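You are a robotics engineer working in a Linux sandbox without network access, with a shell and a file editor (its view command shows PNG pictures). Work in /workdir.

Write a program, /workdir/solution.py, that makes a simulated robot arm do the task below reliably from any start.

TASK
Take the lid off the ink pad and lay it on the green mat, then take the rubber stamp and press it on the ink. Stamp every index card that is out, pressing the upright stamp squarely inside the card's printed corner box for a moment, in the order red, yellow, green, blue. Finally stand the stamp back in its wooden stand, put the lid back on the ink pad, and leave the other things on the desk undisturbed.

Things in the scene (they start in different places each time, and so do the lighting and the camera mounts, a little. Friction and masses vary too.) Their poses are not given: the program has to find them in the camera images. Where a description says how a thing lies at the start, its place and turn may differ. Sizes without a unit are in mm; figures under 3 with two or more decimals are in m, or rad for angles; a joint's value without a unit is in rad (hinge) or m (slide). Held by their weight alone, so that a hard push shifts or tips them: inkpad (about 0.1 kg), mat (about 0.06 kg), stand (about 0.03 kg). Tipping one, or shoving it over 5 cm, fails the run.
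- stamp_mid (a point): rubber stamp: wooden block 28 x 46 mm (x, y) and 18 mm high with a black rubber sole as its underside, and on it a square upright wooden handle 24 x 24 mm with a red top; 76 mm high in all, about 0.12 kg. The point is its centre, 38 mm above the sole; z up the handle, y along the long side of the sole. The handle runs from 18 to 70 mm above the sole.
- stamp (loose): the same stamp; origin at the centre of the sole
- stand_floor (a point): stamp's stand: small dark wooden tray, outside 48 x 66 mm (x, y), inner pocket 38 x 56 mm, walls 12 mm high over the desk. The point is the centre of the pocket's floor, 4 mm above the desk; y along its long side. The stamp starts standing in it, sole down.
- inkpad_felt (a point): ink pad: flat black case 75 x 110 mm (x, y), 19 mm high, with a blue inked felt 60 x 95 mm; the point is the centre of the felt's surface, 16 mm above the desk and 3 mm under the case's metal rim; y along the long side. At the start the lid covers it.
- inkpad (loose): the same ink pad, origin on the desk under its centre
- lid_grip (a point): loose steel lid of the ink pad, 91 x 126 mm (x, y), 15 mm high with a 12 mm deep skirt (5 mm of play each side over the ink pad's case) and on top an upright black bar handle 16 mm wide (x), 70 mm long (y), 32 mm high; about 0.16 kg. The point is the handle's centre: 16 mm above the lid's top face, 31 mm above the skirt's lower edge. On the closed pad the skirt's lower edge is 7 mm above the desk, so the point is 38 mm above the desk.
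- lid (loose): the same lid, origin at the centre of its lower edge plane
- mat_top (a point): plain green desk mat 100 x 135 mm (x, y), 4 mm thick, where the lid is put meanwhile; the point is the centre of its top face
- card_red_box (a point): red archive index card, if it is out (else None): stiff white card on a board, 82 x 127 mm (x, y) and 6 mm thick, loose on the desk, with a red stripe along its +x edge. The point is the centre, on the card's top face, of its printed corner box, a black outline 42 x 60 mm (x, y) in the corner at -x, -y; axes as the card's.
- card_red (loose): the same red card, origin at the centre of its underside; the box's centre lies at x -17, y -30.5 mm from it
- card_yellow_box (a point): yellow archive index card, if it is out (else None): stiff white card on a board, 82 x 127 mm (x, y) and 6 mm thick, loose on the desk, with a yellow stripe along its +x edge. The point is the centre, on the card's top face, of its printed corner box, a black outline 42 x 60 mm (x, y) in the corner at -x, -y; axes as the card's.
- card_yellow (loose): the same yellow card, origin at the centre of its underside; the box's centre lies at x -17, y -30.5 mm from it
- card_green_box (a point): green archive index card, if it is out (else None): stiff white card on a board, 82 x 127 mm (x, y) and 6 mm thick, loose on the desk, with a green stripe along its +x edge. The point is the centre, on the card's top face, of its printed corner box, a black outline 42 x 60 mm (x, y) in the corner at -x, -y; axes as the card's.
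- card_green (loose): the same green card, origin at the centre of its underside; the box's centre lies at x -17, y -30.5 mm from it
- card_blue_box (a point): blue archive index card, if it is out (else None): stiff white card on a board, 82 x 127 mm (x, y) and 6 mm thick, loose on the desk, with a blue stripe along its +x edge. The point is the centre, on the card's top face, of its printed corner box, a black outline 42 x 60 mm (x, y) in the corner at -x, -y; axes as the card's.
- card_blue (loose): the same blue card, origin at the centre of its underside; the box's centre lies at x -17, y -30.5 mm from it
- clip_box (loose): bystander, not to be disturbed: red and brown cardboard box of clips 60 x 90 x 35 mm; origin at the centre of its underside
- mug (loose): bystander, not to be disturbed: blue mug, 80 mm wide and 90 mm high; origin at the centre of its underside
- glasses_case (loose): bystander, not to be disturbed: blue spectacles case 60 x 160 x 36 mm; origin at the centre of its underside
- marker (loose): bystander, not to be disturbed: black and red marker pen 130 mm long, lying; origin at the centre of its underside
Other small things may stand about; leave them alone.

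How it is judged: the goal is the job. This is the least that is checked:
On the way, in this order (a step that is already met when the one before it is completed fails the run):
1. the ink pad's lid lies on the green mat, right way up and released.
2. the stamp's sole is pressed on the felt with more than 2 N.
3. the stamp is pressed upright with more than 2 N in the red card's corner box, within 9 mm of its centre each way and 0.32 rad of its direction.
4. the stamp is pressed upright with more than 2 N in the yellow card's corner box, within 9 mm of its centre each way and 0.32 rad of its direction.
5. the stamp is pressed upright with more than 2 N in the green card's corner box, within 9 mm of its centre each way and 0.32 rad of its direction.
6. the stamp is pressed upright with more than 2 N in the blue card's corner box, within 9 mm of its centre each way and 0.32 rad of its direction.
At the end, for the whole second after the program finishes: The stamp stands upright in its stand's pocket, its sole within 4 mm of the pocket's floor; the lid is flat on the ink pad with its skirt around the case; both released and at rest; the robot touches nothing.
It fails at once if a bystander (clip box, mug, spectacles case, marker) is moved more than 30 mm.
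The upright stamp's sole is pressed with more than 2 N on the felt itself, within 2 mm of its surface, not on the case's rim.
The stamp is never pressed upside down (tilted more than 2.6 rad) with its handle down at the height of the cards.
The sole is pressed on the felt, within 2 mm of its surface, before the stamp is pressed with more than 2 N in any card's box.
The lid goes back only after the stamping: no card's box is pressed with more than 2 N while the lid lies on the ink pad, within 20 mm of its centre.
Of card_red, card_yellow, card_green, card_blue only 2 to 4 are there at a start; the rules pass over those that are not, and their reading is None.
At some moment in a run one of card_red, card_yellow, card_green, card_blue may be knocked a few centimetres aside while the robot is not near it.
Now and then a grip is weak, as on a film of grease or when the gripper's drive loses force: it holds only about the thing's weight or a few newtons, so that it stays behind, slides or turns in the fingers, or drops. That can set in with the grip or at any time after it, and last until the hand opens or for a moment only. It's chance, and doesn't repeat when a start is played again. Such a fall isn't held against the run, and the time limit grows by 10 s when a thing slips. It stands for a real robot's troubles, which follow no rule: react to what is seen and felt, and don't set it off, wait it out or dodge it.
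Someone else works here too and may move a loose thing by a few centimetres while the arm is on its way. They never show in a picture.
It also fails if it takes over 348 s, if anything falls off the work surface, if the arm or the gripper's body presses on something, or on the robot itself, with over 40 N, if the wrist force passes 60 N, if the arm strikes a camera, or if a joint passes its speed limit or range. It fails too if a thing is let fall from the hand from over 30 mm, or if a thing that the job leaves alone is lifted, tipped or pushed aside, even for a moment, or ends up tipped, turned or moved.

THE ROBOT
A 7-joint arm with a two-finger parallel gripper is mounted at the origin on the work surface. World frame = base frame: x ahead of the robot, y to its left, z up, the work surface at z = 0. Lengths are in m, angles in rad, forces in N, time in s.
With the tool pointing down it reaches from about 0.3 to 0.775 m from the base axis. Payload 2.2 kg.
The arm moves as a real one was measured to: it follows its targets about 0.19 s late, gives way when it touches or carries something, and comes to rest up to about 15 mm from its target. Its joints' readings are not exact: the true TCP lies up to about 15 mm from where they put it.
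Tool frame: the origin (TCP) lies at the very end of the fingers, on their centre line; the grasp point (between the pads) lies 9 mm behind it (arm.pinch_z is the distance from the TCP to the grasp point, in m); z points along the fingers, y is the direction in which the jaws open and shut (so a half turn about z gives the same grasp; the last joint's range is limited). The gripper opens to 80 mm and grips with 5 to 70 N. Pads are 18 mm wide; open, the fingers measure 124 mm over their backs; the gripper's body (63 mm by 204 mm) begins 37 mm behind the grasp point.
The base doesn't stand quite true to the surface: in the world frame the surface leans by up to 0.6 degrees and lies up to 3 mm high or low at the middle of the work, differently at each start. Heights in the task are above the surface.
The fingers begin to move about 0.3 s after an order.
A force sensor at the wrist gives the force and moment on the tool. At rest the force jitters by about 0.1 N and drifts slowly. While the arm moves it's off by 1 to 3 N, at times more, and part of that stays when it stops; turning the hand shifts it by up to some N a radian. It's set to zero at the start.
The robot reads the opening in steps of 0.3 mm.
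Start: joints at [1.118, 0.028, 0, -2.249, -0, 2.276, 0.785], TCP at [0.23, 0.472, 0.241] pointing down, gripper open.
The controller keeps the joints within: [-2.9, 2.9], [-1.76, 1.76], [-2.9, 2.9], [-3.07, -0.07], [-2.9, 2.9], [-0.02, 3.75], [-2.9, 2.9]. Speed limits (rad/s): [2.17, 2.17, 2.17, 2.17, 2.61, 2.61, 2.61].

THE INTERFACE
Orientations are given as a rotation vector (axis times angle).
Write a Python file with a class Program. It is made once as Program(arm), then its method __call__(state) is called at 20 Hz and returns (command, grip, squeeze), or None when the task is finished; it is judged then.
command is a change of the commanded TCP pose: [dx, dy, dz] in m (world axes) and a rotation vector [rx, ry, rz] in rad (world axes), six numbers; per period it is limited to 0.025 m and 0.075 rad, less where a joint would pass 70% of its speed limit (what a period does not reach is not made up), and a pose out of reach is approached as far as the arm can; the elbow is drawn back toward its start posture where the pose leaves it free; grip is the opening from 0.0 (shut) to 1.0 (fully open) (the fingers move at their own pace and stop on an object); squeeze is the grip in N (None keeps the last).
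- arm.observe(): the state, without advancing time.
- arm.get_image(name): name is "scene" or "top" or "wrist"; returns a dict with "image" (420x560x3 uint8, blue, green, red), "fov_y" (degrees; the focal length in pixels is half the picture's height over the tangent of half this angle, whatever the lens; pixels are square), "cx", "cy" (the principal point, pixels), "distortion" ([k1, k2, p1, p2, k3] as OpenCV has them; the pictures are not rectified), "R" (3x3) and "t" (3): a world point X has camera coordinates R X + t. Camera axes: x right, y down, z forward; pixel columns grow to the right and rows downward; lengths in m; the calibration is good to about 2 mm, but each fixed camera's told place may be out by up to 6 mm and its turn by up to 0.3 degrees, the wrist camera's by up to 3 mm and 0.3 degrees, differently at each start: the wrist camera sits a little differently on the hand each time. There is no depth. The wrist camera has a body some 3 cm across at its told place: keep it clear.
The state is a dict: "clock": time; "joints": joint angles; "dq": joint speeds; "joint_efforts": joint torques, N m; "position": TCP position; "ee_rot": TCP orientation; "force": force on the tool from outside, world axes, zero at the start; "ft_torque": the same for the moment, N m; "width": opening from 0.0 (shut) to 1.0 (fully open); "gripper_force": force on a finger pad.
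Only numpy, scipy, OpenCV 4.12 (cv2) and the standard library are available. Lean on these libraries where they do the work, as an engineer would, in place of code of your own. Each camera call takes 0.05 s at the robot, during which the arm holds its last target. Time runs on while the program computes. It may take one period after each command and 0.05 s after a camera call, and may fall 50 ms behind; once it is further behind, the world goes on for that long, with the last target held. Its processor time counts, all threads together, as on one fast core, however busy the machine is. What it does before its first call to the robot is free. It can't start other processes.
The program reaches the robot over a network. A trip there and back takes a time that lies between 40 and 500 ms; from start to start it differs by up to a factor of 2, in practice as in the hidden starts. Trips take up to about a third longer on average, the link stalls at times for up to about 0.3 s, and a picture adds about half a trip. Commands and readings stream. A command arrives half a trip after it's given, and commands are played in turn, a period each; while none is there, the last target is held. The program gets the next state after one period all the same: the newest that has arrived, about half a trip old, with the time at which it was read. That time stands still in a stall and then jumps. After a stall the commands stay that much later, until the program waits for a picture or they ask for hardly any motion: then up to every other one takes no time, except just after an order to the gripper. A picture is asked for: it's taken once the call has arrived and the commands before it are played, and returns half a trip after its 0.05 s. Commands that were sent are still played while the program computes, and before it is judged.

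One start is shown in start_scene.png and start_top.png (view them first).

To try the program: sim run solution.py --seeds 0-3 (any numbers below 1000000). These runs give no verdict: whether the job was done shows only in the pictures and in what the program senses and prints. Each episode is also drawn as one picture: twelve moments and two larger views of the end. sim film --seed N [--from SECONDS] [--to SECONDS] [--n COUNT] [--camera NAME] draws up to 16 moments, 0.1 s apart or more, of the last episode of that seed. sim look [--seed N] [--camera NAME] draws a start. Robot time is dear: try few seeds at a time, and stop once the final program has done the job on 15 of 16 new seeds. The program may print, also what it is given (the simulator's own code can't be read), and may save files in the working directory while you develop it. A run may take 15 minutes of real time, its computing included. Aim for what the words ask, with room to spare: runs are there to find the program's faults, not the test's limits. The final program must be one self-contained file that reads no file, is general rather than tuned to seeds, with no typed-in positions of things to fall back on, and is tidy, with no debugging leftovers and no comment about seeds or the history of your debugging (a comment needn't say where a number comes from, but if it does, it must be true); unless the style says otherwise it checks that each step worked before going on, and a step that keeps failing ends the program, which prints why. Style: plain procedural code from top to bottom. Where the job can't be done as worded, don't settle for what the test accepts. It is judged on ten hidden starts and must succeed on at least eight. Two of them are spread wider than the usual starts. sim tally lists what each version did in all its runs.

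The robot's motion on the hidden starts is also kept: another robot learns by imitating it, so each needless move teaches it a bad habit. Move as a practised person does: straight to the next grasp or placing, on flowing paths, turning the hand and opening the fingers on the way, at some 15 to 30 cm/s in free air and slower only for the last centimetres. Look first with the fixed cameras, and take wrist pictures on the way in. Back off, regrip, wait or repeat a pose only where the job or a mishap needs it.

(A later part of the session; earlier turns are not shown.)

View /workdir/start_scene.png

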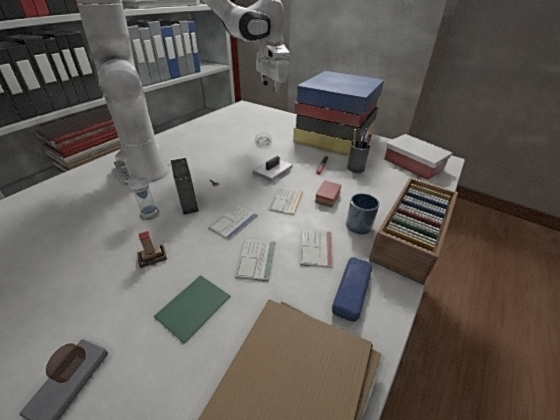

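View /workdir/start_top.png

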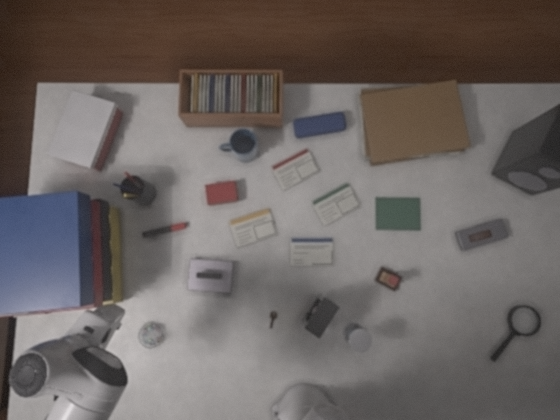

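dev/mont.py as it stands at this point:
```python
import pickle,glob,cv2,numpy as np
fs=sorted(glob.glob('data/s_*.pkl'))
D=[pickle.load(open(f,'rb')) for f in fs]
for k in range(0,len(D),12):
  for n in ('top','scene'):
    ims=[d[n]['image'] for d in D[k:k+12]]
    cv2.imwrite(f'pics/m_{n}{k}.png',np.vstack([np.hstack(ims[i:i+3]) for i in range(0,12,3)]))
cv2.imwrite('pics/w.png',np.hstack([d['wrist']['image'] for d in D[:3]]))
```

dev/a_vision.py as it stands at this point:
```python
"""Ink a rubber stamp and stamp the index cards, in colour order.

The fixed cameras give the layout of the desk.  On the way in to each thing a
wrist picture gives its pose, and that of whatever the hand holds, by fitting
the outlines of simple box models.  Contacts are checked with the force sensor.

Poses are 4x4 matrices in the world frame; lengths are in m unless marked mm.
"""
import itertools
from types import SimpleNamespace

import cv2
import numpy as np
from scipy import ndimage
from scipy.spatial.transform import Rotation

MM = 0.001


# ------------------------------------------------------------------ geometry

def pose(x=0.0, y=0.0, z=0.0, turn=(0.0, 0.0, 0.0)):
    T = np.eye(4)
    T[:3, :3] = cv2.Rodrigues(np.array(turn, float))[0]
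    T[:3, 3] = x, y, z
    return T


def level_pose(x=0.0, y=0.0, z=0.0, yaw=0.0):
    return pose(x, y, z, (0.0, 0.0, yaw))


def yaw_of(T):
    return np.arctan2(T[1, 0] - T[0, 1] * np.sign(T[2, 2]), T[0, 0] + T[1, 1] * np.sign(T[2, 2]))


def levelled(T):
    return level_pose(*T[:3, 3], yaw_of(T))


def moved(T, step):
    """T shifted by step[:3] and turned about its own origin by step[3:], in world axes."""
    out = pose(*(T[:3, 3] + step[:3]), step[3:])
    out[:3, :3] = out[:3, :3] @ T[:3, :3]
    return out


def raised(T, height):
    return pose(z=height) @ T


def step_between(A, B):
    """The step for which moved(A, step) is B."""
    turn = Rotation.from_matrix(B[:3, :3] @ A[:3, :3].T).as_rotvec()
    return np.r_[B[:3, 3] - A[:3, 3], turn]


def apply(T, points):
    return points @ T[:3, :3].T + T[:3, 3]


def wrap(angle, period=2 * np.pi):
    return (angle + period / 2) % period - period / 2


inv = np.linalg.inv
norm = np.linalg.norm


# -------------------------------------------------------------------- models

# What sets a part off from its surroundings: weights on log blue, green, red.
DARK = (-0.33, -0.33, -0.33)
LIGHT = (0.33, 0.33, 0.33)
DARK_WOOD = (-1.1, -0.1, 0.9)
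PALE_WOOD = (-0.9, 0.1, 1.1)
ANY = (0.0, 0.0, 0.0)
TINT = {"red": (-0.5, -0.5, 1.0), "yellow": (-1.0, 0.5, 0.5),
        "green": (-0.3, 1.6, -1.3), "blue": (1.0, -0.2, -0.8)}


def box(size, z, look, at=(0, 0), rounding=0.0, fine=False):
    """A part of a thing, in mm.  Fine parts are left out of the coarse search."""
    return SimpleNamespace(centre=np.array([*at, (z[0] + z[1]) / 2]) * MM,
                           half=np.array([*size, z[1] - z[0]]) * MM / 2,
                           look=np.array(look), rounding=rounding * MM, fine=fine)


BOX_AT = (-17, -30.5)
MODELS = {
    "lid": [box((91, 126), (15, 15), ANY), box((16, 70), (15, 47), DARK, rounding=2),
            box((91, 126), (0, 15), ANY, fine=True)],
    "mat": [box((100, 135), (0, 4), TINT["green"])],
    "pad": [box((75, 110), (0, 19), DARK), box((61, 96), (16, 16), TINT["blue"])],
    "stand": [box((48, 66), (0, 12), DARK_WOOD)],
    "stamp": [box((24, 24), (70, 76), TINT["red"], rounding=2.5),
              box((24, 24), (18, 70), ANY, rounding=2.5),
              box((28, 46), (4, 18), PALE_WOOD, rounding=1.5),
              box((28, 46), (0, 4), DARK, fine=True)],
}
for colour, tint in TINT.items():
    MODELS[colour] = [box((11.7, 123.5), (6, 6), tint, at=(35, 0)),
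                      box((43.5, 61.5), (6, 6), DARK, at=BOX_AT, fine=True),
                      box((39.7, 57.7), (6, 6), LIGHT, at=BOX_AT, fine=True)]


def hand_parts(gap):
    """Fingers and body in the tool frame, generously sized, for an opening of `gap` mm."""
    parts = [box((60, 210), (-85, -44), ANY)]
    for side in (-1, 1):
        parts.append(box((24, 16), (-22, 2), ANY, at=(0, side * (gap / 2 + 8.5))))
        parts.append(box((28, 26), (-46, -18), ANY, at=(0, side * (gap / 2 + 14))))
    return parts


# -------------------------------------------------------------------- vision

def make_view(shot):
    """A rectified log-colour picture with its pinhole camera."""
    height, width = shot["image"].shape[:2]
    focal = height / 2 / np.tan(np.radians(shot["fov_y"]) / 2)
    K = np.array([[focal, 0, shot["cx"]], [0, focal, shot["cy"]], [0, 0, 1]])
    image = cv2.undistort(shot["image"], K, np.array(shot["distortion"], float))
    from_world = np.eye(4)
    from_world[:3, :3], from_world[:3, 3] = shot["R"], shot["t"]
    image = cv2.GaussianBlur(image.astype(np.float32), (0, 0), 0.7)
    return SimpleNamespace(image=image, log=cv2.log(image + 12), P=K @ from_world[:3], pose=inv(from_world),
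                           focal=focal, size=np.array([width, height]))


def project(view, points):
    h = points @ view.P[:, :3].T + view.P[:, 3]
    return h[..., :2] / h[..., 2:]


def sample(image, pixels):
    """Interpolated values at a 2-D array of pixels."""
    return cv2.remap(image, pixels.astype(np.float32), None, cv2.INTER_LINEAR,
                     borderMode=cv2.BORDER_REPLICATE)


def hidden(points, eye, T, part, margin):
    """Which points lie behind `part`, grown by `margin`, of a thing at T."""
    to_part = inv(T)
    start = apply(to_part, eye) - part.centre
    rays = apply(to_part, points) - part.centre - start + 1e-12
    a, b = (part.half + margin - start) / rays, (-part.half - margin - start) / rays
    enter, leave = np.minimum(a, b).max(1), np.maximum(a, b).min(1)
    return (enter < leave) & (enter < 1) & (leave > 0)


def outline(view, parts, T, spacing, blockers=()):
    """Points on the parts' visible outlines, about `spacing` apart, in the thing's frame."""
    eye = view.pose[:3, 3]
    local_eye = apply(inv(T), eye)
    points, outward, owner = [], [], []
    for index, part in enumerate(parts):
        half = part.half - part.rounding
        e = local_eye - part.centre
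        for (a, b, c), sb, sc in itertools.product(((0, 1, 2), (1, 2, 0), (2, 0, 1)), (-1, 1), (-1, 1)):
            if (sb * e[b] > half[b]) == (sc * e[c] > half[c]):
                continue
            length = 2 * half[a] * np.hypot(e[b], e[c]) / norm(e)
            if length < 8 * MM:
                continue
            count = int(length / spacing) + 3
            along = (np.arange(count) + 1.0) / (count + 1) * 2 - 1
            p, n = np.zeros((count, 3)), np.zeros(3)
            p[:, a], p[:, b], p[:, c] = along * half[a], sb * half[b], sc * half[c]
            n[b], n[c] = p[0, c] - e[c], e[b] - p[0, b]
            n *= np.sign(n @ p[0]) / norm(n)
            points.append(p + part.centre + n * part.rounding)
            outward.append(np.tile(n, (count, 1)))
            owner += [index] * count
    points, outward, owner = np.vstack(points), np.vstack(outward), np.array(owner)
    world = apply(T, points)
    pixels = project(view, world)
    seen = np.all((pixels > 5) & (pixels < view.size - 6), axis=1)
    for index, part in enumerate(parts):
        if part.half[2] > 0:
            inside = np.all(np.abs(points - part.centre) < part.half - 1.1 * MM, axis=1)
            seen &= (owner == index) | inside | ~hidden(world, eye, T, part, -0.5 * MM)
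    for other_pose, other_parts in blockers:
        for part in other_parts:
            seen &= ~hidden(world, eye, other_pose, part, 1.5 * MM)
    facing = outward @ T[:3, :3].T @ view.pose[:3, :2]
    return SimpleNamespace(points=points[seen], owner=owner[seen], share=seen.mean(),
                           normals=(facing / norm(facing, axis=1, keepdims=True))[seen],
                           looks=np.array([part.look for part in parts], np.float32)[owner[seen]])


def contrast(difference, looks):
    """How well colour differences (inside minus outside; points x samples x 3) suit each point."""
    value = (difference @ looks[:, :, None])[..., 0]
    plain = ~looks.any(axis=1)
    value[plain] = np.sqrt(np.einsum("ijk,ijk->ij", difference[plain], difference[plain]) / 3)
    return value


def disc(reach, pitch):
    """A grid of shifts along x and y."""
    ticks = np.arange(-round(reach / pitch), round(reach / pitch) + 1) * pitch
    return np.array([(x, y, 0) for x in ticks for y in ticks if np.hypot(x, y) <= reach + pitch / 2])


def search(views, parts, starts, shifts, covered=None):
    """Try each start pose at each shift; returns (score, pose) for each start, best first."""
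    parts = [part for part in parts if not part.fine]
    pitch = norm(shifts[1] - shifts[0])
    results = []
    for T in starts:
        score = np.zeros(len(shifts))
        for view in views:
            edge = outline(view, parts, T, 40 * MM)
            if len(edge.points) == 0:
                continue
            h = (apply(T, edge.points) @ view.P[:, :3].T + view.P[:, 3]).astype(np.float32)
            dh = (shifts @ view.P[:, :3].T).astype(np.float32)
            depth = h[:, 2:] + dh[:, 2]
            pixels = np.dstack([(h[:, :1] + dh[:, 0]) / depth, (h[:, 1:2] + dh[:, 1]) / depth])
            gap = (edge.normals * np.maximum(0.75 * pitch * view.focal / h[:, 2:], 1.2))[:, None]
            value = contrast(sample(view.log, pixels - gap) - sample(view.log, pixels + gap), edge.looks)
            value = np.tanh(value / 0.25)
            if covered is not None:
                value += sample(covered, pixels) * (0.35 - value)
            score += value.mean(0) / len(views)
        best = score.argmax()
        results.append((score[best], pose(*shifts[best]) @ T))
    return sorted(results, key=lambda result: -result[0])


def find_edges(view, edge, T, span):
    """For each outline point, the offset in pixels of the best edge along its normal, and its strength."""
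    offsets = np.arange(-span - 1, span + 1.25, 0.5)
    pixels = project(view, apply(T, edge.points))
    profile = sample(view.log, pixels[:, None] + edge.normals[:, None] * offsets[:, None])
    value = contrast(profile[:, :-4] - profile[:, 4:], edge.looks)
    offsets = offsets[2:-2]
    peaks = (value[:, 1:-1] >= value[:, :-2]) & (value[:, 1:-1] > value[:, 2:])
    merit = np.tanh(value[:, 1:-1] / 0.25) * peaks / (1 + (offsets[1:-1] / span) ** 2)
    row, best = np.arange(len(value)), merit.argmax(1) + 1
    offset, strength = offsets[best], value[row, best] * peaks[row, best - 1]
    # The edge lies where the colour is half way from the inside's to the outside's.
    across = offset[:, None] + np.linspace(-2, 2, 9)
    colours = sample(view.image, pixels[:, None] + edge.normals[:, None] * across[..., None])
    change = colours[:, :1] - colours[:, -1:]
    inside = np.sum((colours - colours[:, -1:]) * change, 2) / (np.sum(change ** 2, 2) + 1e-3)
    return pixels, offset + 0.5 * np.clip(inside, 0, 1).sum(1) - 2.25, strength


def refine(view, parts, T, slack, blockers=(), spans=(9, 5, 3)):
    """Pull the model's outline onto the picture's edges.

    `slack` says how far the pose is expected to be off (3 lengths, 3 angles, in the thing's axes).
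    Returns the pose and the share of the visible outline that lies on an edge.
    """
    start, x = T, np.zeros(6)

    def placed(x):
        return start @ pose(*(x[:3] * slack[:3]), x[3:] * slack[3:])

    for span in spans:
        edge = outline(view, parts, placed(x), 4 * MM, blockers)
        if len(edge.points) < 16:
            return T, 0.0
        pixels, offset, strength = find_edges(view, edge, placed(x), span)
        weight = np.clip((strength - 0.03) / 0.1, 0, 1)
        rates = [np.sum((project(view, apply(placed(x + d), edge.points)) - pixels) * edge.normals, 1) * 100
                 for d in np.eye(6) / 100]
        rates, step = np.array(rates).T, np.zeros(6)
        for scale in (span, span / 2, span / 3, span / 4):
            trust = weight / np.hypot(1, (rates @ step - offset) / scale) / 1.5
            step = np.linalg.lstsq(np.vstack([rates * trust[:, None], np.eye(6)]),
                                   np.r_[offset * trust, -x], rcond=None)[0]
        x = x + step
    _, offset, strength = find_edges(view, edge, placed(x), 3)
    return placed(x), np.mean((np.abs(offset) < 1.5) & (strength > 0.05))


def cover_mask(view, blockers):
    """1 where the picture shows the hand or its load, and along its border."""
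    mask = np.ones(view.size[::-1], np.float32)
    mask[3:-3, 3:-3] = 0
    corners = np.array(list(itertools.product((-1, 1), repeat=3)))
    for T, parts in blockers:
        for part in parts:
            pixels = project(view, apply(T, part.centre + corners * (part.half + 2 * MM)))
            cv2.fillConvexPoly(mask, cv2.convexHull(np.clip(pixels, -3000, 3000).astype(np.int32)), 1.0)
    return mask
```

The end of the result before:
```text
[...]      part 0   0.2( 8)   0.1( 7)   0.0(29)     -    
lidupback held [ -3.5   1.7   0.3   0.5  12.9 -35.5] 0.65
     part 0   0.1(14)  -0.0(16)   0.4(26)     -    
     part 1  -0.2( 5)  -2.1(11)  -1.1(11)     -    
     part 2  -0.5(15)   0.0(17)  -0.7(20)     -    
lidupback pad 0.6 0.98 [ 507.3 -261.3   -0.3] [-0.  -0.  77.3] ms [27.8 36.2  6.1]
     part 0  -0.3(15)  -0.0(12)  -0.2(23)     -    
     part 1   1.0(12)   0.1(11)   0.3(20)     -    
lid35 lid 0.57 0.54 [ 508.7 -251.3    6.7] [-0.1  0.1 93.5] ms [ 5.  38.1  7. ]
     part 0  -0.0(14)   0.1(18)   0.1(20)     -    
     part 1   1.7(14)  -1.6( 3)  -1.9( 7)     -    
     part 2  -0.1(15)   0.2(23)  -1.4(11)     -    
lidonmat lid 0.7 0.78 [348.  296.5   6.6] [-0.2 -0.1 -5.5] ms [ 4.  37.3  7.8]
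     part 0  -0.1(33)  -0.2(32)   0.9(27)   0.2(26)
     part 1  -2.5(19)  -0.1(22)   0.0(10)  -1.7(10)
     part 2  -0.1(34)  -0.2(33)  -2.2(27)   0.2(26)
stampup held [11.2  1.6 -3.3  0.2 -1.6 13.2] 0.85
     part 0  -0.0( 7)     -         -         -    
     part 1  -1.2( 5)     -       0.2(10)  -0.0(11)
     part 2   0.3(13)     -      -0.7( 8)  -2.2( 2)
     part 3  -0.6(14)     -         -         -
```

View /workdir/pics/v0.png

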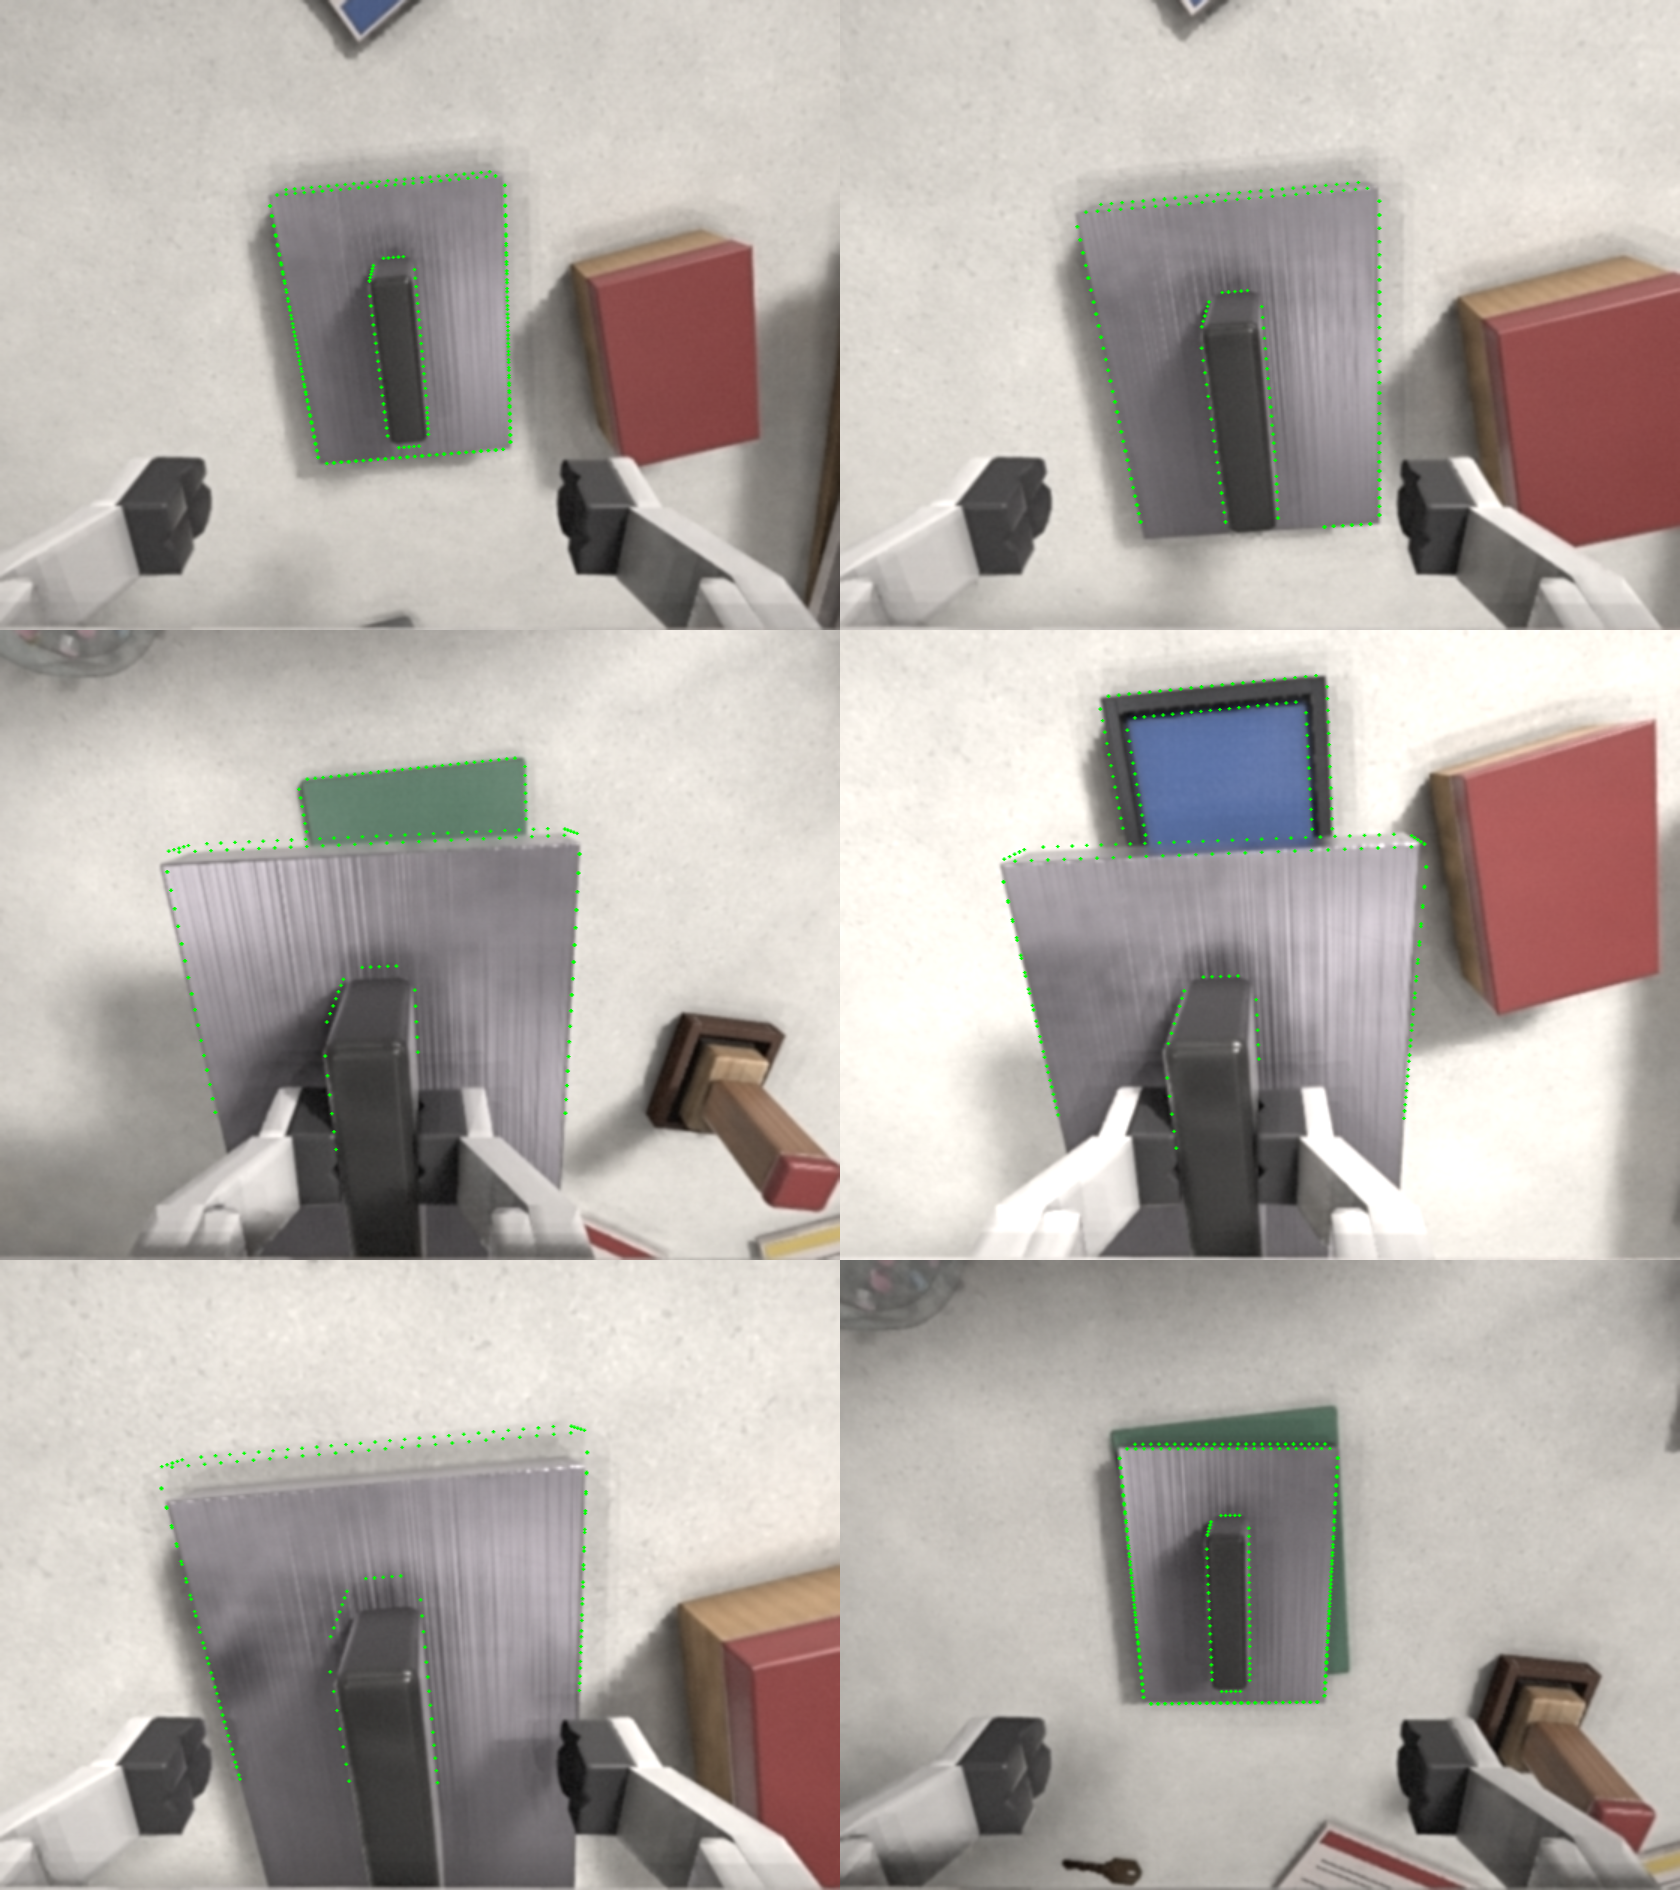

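```bash
cd /workdir; sed -i 's/box((16, 70), (15, 47), DARK, rounding=2)/box((15, 69), (15, 47), DARK, rounding=2)/' dev/a_vision.py
cat > dev/b_survey.py <<'E'


# ------------------------------------------------- the desk in the fixed views

CELL = 2.5 * MM
DESK = np.dstack(np.meshgrid(np.arange(0.1, 0.95, CELL), np.arange(-0.75, 0.75, CELL), 0.0, indexing="ij"))[:, :, :3]
DESK = DESK.reshape(DESK.shape[0], -1, 3)
E
cat > dev/b_survey.py <<'E'


# ------------------------------------------------- the desk in the fixed views

CELL = 2.5 * MM
DESK = np.stack(np.broadcast_arrays(*np.mgrid[0.1:0.95:CELL, -0.75:0.75:CELL], 0.0), axis=-1)
RADIUS = norm(DESK, axis=-1)
IN_REACH = (RADIUS > 0.29) & (RADIUS < 0.79)
REST_HEIGHT = {"lid": 7 * MM, "stamp": 4 * MM}


def plan_view(view, height):
    """Log colours over the desk at `height`, with the desk's own colour taken off."""
    colours = sample(view.log, project(view, DESK + (0, 0, height)))
    return colours - np.median(colours[IN_REACH][::20], axis=0)


def colourfulness(colours, name):
    b, g, r = cv2.split(colours)
    if name == "red":
        return r - g - np.abs(g - b)
    if name == "yellow":
        return g - b - np.abs(r - g)
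    return np.minimum(g - r, 3 * (g - b)) if name == "green" else np.minimum(b - g, b - r)


def narrow(image, width):
    """What stands out of the image over less than `width`."""
    cells = int(width / CELL) | 1
    return cv2.morphologyEx(image, cv2.MORPH_TOPHAT, np.ones((cells, cells), np.uint8))


def blobs(mask, lengths, widths):
    """Level poses, y along the long side, of the mask's patches of a given size in mm."""
    found = []
    for contour in cv2.findContours((mask & IN_REACH).astype(np.uint8), cv2.RETR_LIST, cv2.CHAIN_APPROX_SIMPLE)[0]:
        (column, row), (a, b), angle = cv2.minAreaRect(contour)
        length, width = (max(a, b) + 1) * CELL / MM, (min(a, b) + 1) * CELL / MM
        if lengths[0] <= length <= lengths[1] and widths[0] <= width <= widths[1]:
            yaw = -np.radians(angle if a >= b else angle + 90)
            found.append(level_pose(*(DESK[0, 0] + (row * CELL, column * CELL, 0)), yaw))
    return found


def best_match(views, parts, guesses, yaws):
    """The best (score, pose) near any of the guesses, each view being allowed its own small error."""
    best = (0.0, None)
    for guess in guesses:
        starts = [guess @ level_pose(yaw=yaw) for yaw in yaws]
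        score, T = search(views[:1], parts, starts, disc(15 * MM, 3 * MM))[0]
        for view in views[1:]:
            score = 0.7 * score + 0.3 * search([view], parts, [T], disc(15 * MM, 3 * MM))[0][0]
        if score > best[0]:
            best = (score, T)
    return best


def box_ink(views, card):
    """How clearly the four sides of the card's printed box show."""
    along = np.linspace(-0.8, 0.8, 9)
    sides = [np.c_[along * 21, np.full(9, s * 30)] for s in (-1, 1)]
    sides += [np.c_[np.full(9, s * 21), along * 30] for s in (-1, 1)]
    local = np.concatenate([np.array(sides) + BOX_AT, np.full((4, 9, 1), 6.0)], axis=2) * MM
    total = 0.0
    for view in views:
        lines = cv2.morphologyEx(view.log[..., 1], cv2.MORPH_BLACKHAT, np.ones((7, 7), np.uint8))
        points = apply(card, local)[None] + disc(8 * MM, 2 * MM)[:, None, None]
        ink = sample(lines, project(view, points).reshape(-1, 9, 2)).mean(1).reshape(-1, 4)
        total += np.sort(ink, axis=1)[:, :2].mean(1).max()
    return total


def find_card(views, colours, name):
    stripes = narrow(colourfulness(colours, name), 30 * MM)
    guesses = [T @ pose(x=-35 * MM) for level in (0.07, 0.16) for T in blobs(stripes > level, (85, 150), (5, 28))]
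    score, card = best_match(views, MODELS[name], guesses, [0.0])
    if card is None:
        return score, None
    other_side = card @ level_pose(x=70 * MM, yaw=np.pi)
    return score, max(card, other_side, key=lambda T: box_ink(views, T))


def find_mat(views, colours):
    green = cv2.morphologyEx(colourfulness(colours, "green"), cv2.MORPH_OPEN, np.ones((11, 11), np.uint8))
    guesses = [T for level in (0.1, 0.2) for T in blobs(green > level, (110, 165), (75, 125))]
    return best_match(views, MODELS["mat"], guesses, [0.0])


def find_lid(views):
    bars = narrow(-plan_view(views[0], 45 * MM).mean(2), 40 * MM)
    guesses = [raised(T, REST_HEIGHT["lid"]) for level in (0.2, 0.35, 0.55)
               for T in blobs(bars > level, (55, 95), (8, 40))]
    return best_match(views, MODELS["lid"], guesses, [-0.16, -0.08, 0.0, 0.08, 0.16])


def find_stand(views):
    """The stand, with the stamp in it."""
    red = colourfulness(plan_view(views[0], 80 * MM), "red")
    guesses = [T for level in (0.2, 0.35) for T in blobs(red > level, (14, 45), (12, 34))]
    parts = [box((48, 66), (0, 12), DARK), box((24, 24), (74, 80), TINT["red"])]
    return best_match(views, parts, guesses, np.arange(0, np.pi, np.pi / 18))


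def footprint(T, size, margin):
    """The desk's cells under a rectangle of `size` mm, grown by `margin`."""
    corners = np.array([(-1, -1, 0), (-1, 1, 0), (1, 1, 0), (1, -1, 0)]) * (np.array([*size, 0]) * MM / 2 + margin)
    cells = ((apply(T, corners) - DESK[0, 0]) / CELL)[:, 1::-1]
    return cv2.fillConvexPoly(np.zeros(RADIUS.shape, np.uint8), np.round(cells).astype(np.int32), 1) > 0


def clutter_heights(views, known):
    """For each cell, the greatest height at which both cameras see something other than the desk."""
    masks = []
    for view in views:
        colours = view.log - np.median(sample(view.log, project(view, DESK[IN_REACH][None, ::20]))[0], axis=0)
        b, g, r = cv2.split(colours)
        mask = (np.maximum(np.abs(r - g), np.abs(b - g)) > 0.17) | (g < -0.6)
        masks.append(mask.astype(np.uint8))
    for T, parts in known:
        masks[0][cover_mask(views[0], [(T, parts)], 8 * MM) > 0] = 0
    masks[0] = cv2.morphologyEx(masks[0], cv2.MORPH_OPEN, np.ones((4, 4), np.uint8))
    coarse = DESK[::2, ::2]
    heights = np.zeros(coarse.shape[:2], np.float32)
    for height in np.arange(0.01, 0.26, 0.01):
        top, scene = (cv2.remap(mask, project(view, coarse + (0, 0, height)).astype(np.float32), None,
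                                cv2.INTER_NEAREST) for view, mask in zip(views, masks))
        heights[(top & scene > 0) & (heights > height - 0.035)] = height
    return cv2.resize(heights, RADIUS.shape[::-1], interpolation=cv2.INTER_NEAREST)
E
sed -i 's/def cover_mask(view, blockers):/def cover_mask(view, blockers, margin=2 * MM):/; s/(part.half + 2 \* MM)/(part.half + margin)/' dev/a_vision.py
cat > dev/st.py <<'E'
import pickle,glob,time,sys
exec(open('dev/a_vision.py').read()+open('dev/b_survey.py').read())
fs=sorted(glob.glob('data/s_*.pkl'))[int(sys.argv[1]):int(sys.argv[2])]
ims=[];hs=[]
for k,f in enumerate(fs):
    d=pickle.load(open(f,'rb')); t0=time.time()
    V=[make_view(d[n]) for n in('top','scene')]; col=plan_view(V[0],.005)
    r={n:find_card(V,col,n) for n in TINT}; t1=time.time(); r['mat']=find_mat(V,col); r['lid']=find_lid(V); r['stand']=find_stand(V); t2=time.time()
    kn=[(T,MODELS[n]) for n,(s,T) in r.items() if T is not None]+[(raised(r['stand'][1],.004),MODELS['stamp'])]
    h=clutter_heights(V,kn); t3=time.time()
    print(k,' '.join('%s %.2f'%(n,s)+('(%.2f/%.2f)'%(box_ink(V,T),box_ink(V,T@level_pose(x=.07,yaw=np.pi))) if n in TINT and T is not None else '') for n,(s,T) in r.items()),'| %.2f %.2f %.2f'%(t1-t0,t2-t1,t3-t2))
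    im=cv2.resize(cv2.convertScaleAbs(V[0].image,alpha=1.3),None,fx=1.5,fy=1.5)
    for T,parts in kn:
        for p in project(V[0],apply(T,outline(V[0],parts,T,.01).points)): cv2.circle(im,tuple((p*1.5+.5).astype(int)),1,(0,255,0),-1)
    ims.append(im[170:500,140:700])
    hs.append(cv2.resize(cv2.applyColorMap((h[::-1,::-1]*1000).astype('u1'),cv2.COLORMAP_JET),(560,330)))
for k in range(0,len(ims),12):
  for n,I in(('d',ims),('h',hs)): cv2.imwrite(f'pics/{n}{k}.png',np.vstack([np.hstack(I[k+i:k+i+3]) for i in range(0,12,3)]))
E
OMP_NUM_THREADS=1 python3 dev/st.py 0 24
```

View /workdir/pics/d0.png

View /workdir/pics/h0.png

```text
0 red 0.00 yellow 0.41(0.07/0.01) green 0.00 blue 0.44(0.07/0.00) mat 0.37 lid 0.68 stand 0.75 | 0.08 0.15 0.10
1 red 0.45(0.13/0.01) yellow 0.48(0.13/0.01) green 0.30(0.12/0.01) blue 0.00 mat 0.50 lid 0.59 stand 0.81 | 0.06 0.13 0.11
2 red 0.57(0.08/0.01) yellow 0.47(0.15/0.01) green 0.29(0.14/0.01) blue 0.00 mat 0.46 lid 0.65 stand 0.78 | 0.05 0.14 0.10
3 red 0.00 yellow 0.43(0.13/0.07) green 0.32(0.16/0.03) blue 0.00 mat 0.50 lid 0.60 stand 0.76 | 0.04 0.11 0.10
4 red 0.50(0.17/0.05) yellow 0.44(0.17/0.01) green 0.15(0.08/0.03) blue 0.47(0.14/0.01) mat 0.55 lid 0.64 stand 0.77 | 0.07 0.11 0.10
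5 red 0.52(0.12/0.01) yellow 0.45(0.14/0.03) green 0.27(0.14/0.01) blue 0.41(0.11/0.01) mat 0.52 lid 0.61 stand 0.79 | 0.06 0.11 0.10
6 red 0.51(0.14/0.00) yellow 0.00 green 0.00 blue 0.43(0.17/0.01) mat 0.39 lid 0.59 stand 0.77 | 0.05 0.11 0.10
7 red 0.32(0.14/0.01) yellow 0.00 green 0.00 blue 0.20(0.09/0.01) mat 0.39 lid 0.53 stand 0.71 | 0.04 0.11 0.09
8 red 0.41(0.12/0.01) yellow 0.00 green 0.23(0.16/0.00) blue 0.42(0.14/0.01) mat 0.37 lid 0.61 stand 0.79 | 0.09 0.12 0.09
9 red 0.57(0.14/0.01) yellow 0.44(0.11/0.01) green 0.25(0.11/0.03) blue 0.41(0.11/0.01) mat 0.50 lid 0.68 stand 0.79 | 0.07 0.12 0.11
10 red 0.00 yellow 0.42(0.16/0.01) green 0.23(0.10/0.00) blue 0.36(0.12/0.01) mat 0.44 lid 0.58 stand 0.67 | 0.05 0.14 0.10
11 red 0.56(0.15/0.01) yellow 0.47(0.10/0.01) green 0.31(0.17/0.01) blue 0.47(0.15/0.01) mat 0.40 lid 0.62 stand 0.73 | 0.07 0.12 0.09
12 red 0.00 yellow 0.44(0.14/0.01) green 0.31(0.15/0.00) blue 0.42(0.16/0.01) mat 0.46 lid 0.61 stand 0.67 | 0.05 0.15 0.09
13 red 0.00 yellow 0.45(0.07/0.01) green 0.21(0.04/0.02) blue 0.40(0.12/0.01) mat 0.47 lid 0.59 stand 0.78 | 0.07 0.15 0.09
14 red 0.51(0.16/0.01) yellow 0.00 green 0.20(0.13/0.01) blue 0.00 mat 0.42 lid 0.68 stand 0.74 | 0.06 0.14 0.09
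15 red 0.54(0.19/0.01) yellow 0.42(0.12/0.01) green 0.27(0.16/0.01) blue 0.00 mat 0.43 lid 0.73 stand 0.75 | 0.05 0.12 0.09
16 red 0.50(0.14/0.02) yellow 0.43(0.11/0.02) green 0.35(0.09/0.01) blue 0.48(0.17/0.01) mat 0.48 lid 0.65 stand 0.76 | 0.07 0.17 0.10
17 red 0.42(0.15/0.00) yellow 0.43(0.15/0.01) green 0.00 blue 0.24(0.14/0.01) mat 0.38 lid 0.61 stand 0.68 | 0.06 0.11 0.10
18 red 0.53(0.07/0.01) yellow 0.46(0.16/0.01) green 0.34(0.16/0.01) blue 0.35(0.13/0.01) mat 0.48 lid 0.60 stand 0.76 | 0.05 0.12 0.09
19 red 0.47(0.14/0.01) yellow 0.00 green 0.00 blue 0.42(0.17/0.01) mat 0.49 lid 0.63 stand 0.79 | 0.06 0.12 0.10
20 red 0.49(0.14/0.01) yellow 0.39(0.13/0.01) green 0.00 blue 0.40(0.11/0.01) mat 0.37 lid 0.51 stand 0.75 | 0.08 0.13 0.10
21 red 0.47(0.17/0.01) yellow 0.43(0.12/0.02) green 0.12(0.07/0.02) blue 0.43(0.17/0.07) mat 0.51 lid 0.64 stand 0.69 | 0.07 0.11 0.09
22 red 0.56(0.11/0.01) yellow 0.41(0.14/0.00) green 0.25(0.11/0.01) blue 0.29(0.13/0.00) mat 0.39 lid 0.63 stand 0.75 | 0.07 0.10 0.09
23 red 0.53(0.09/0.01) yellow 0.41(0.08/0.01) green 0.24(0.12/0.00) blue 0.41(0.11/0.01) mat 0.53 lid 0.58 stand 0.59 | 0.06 0.11 0.10
```

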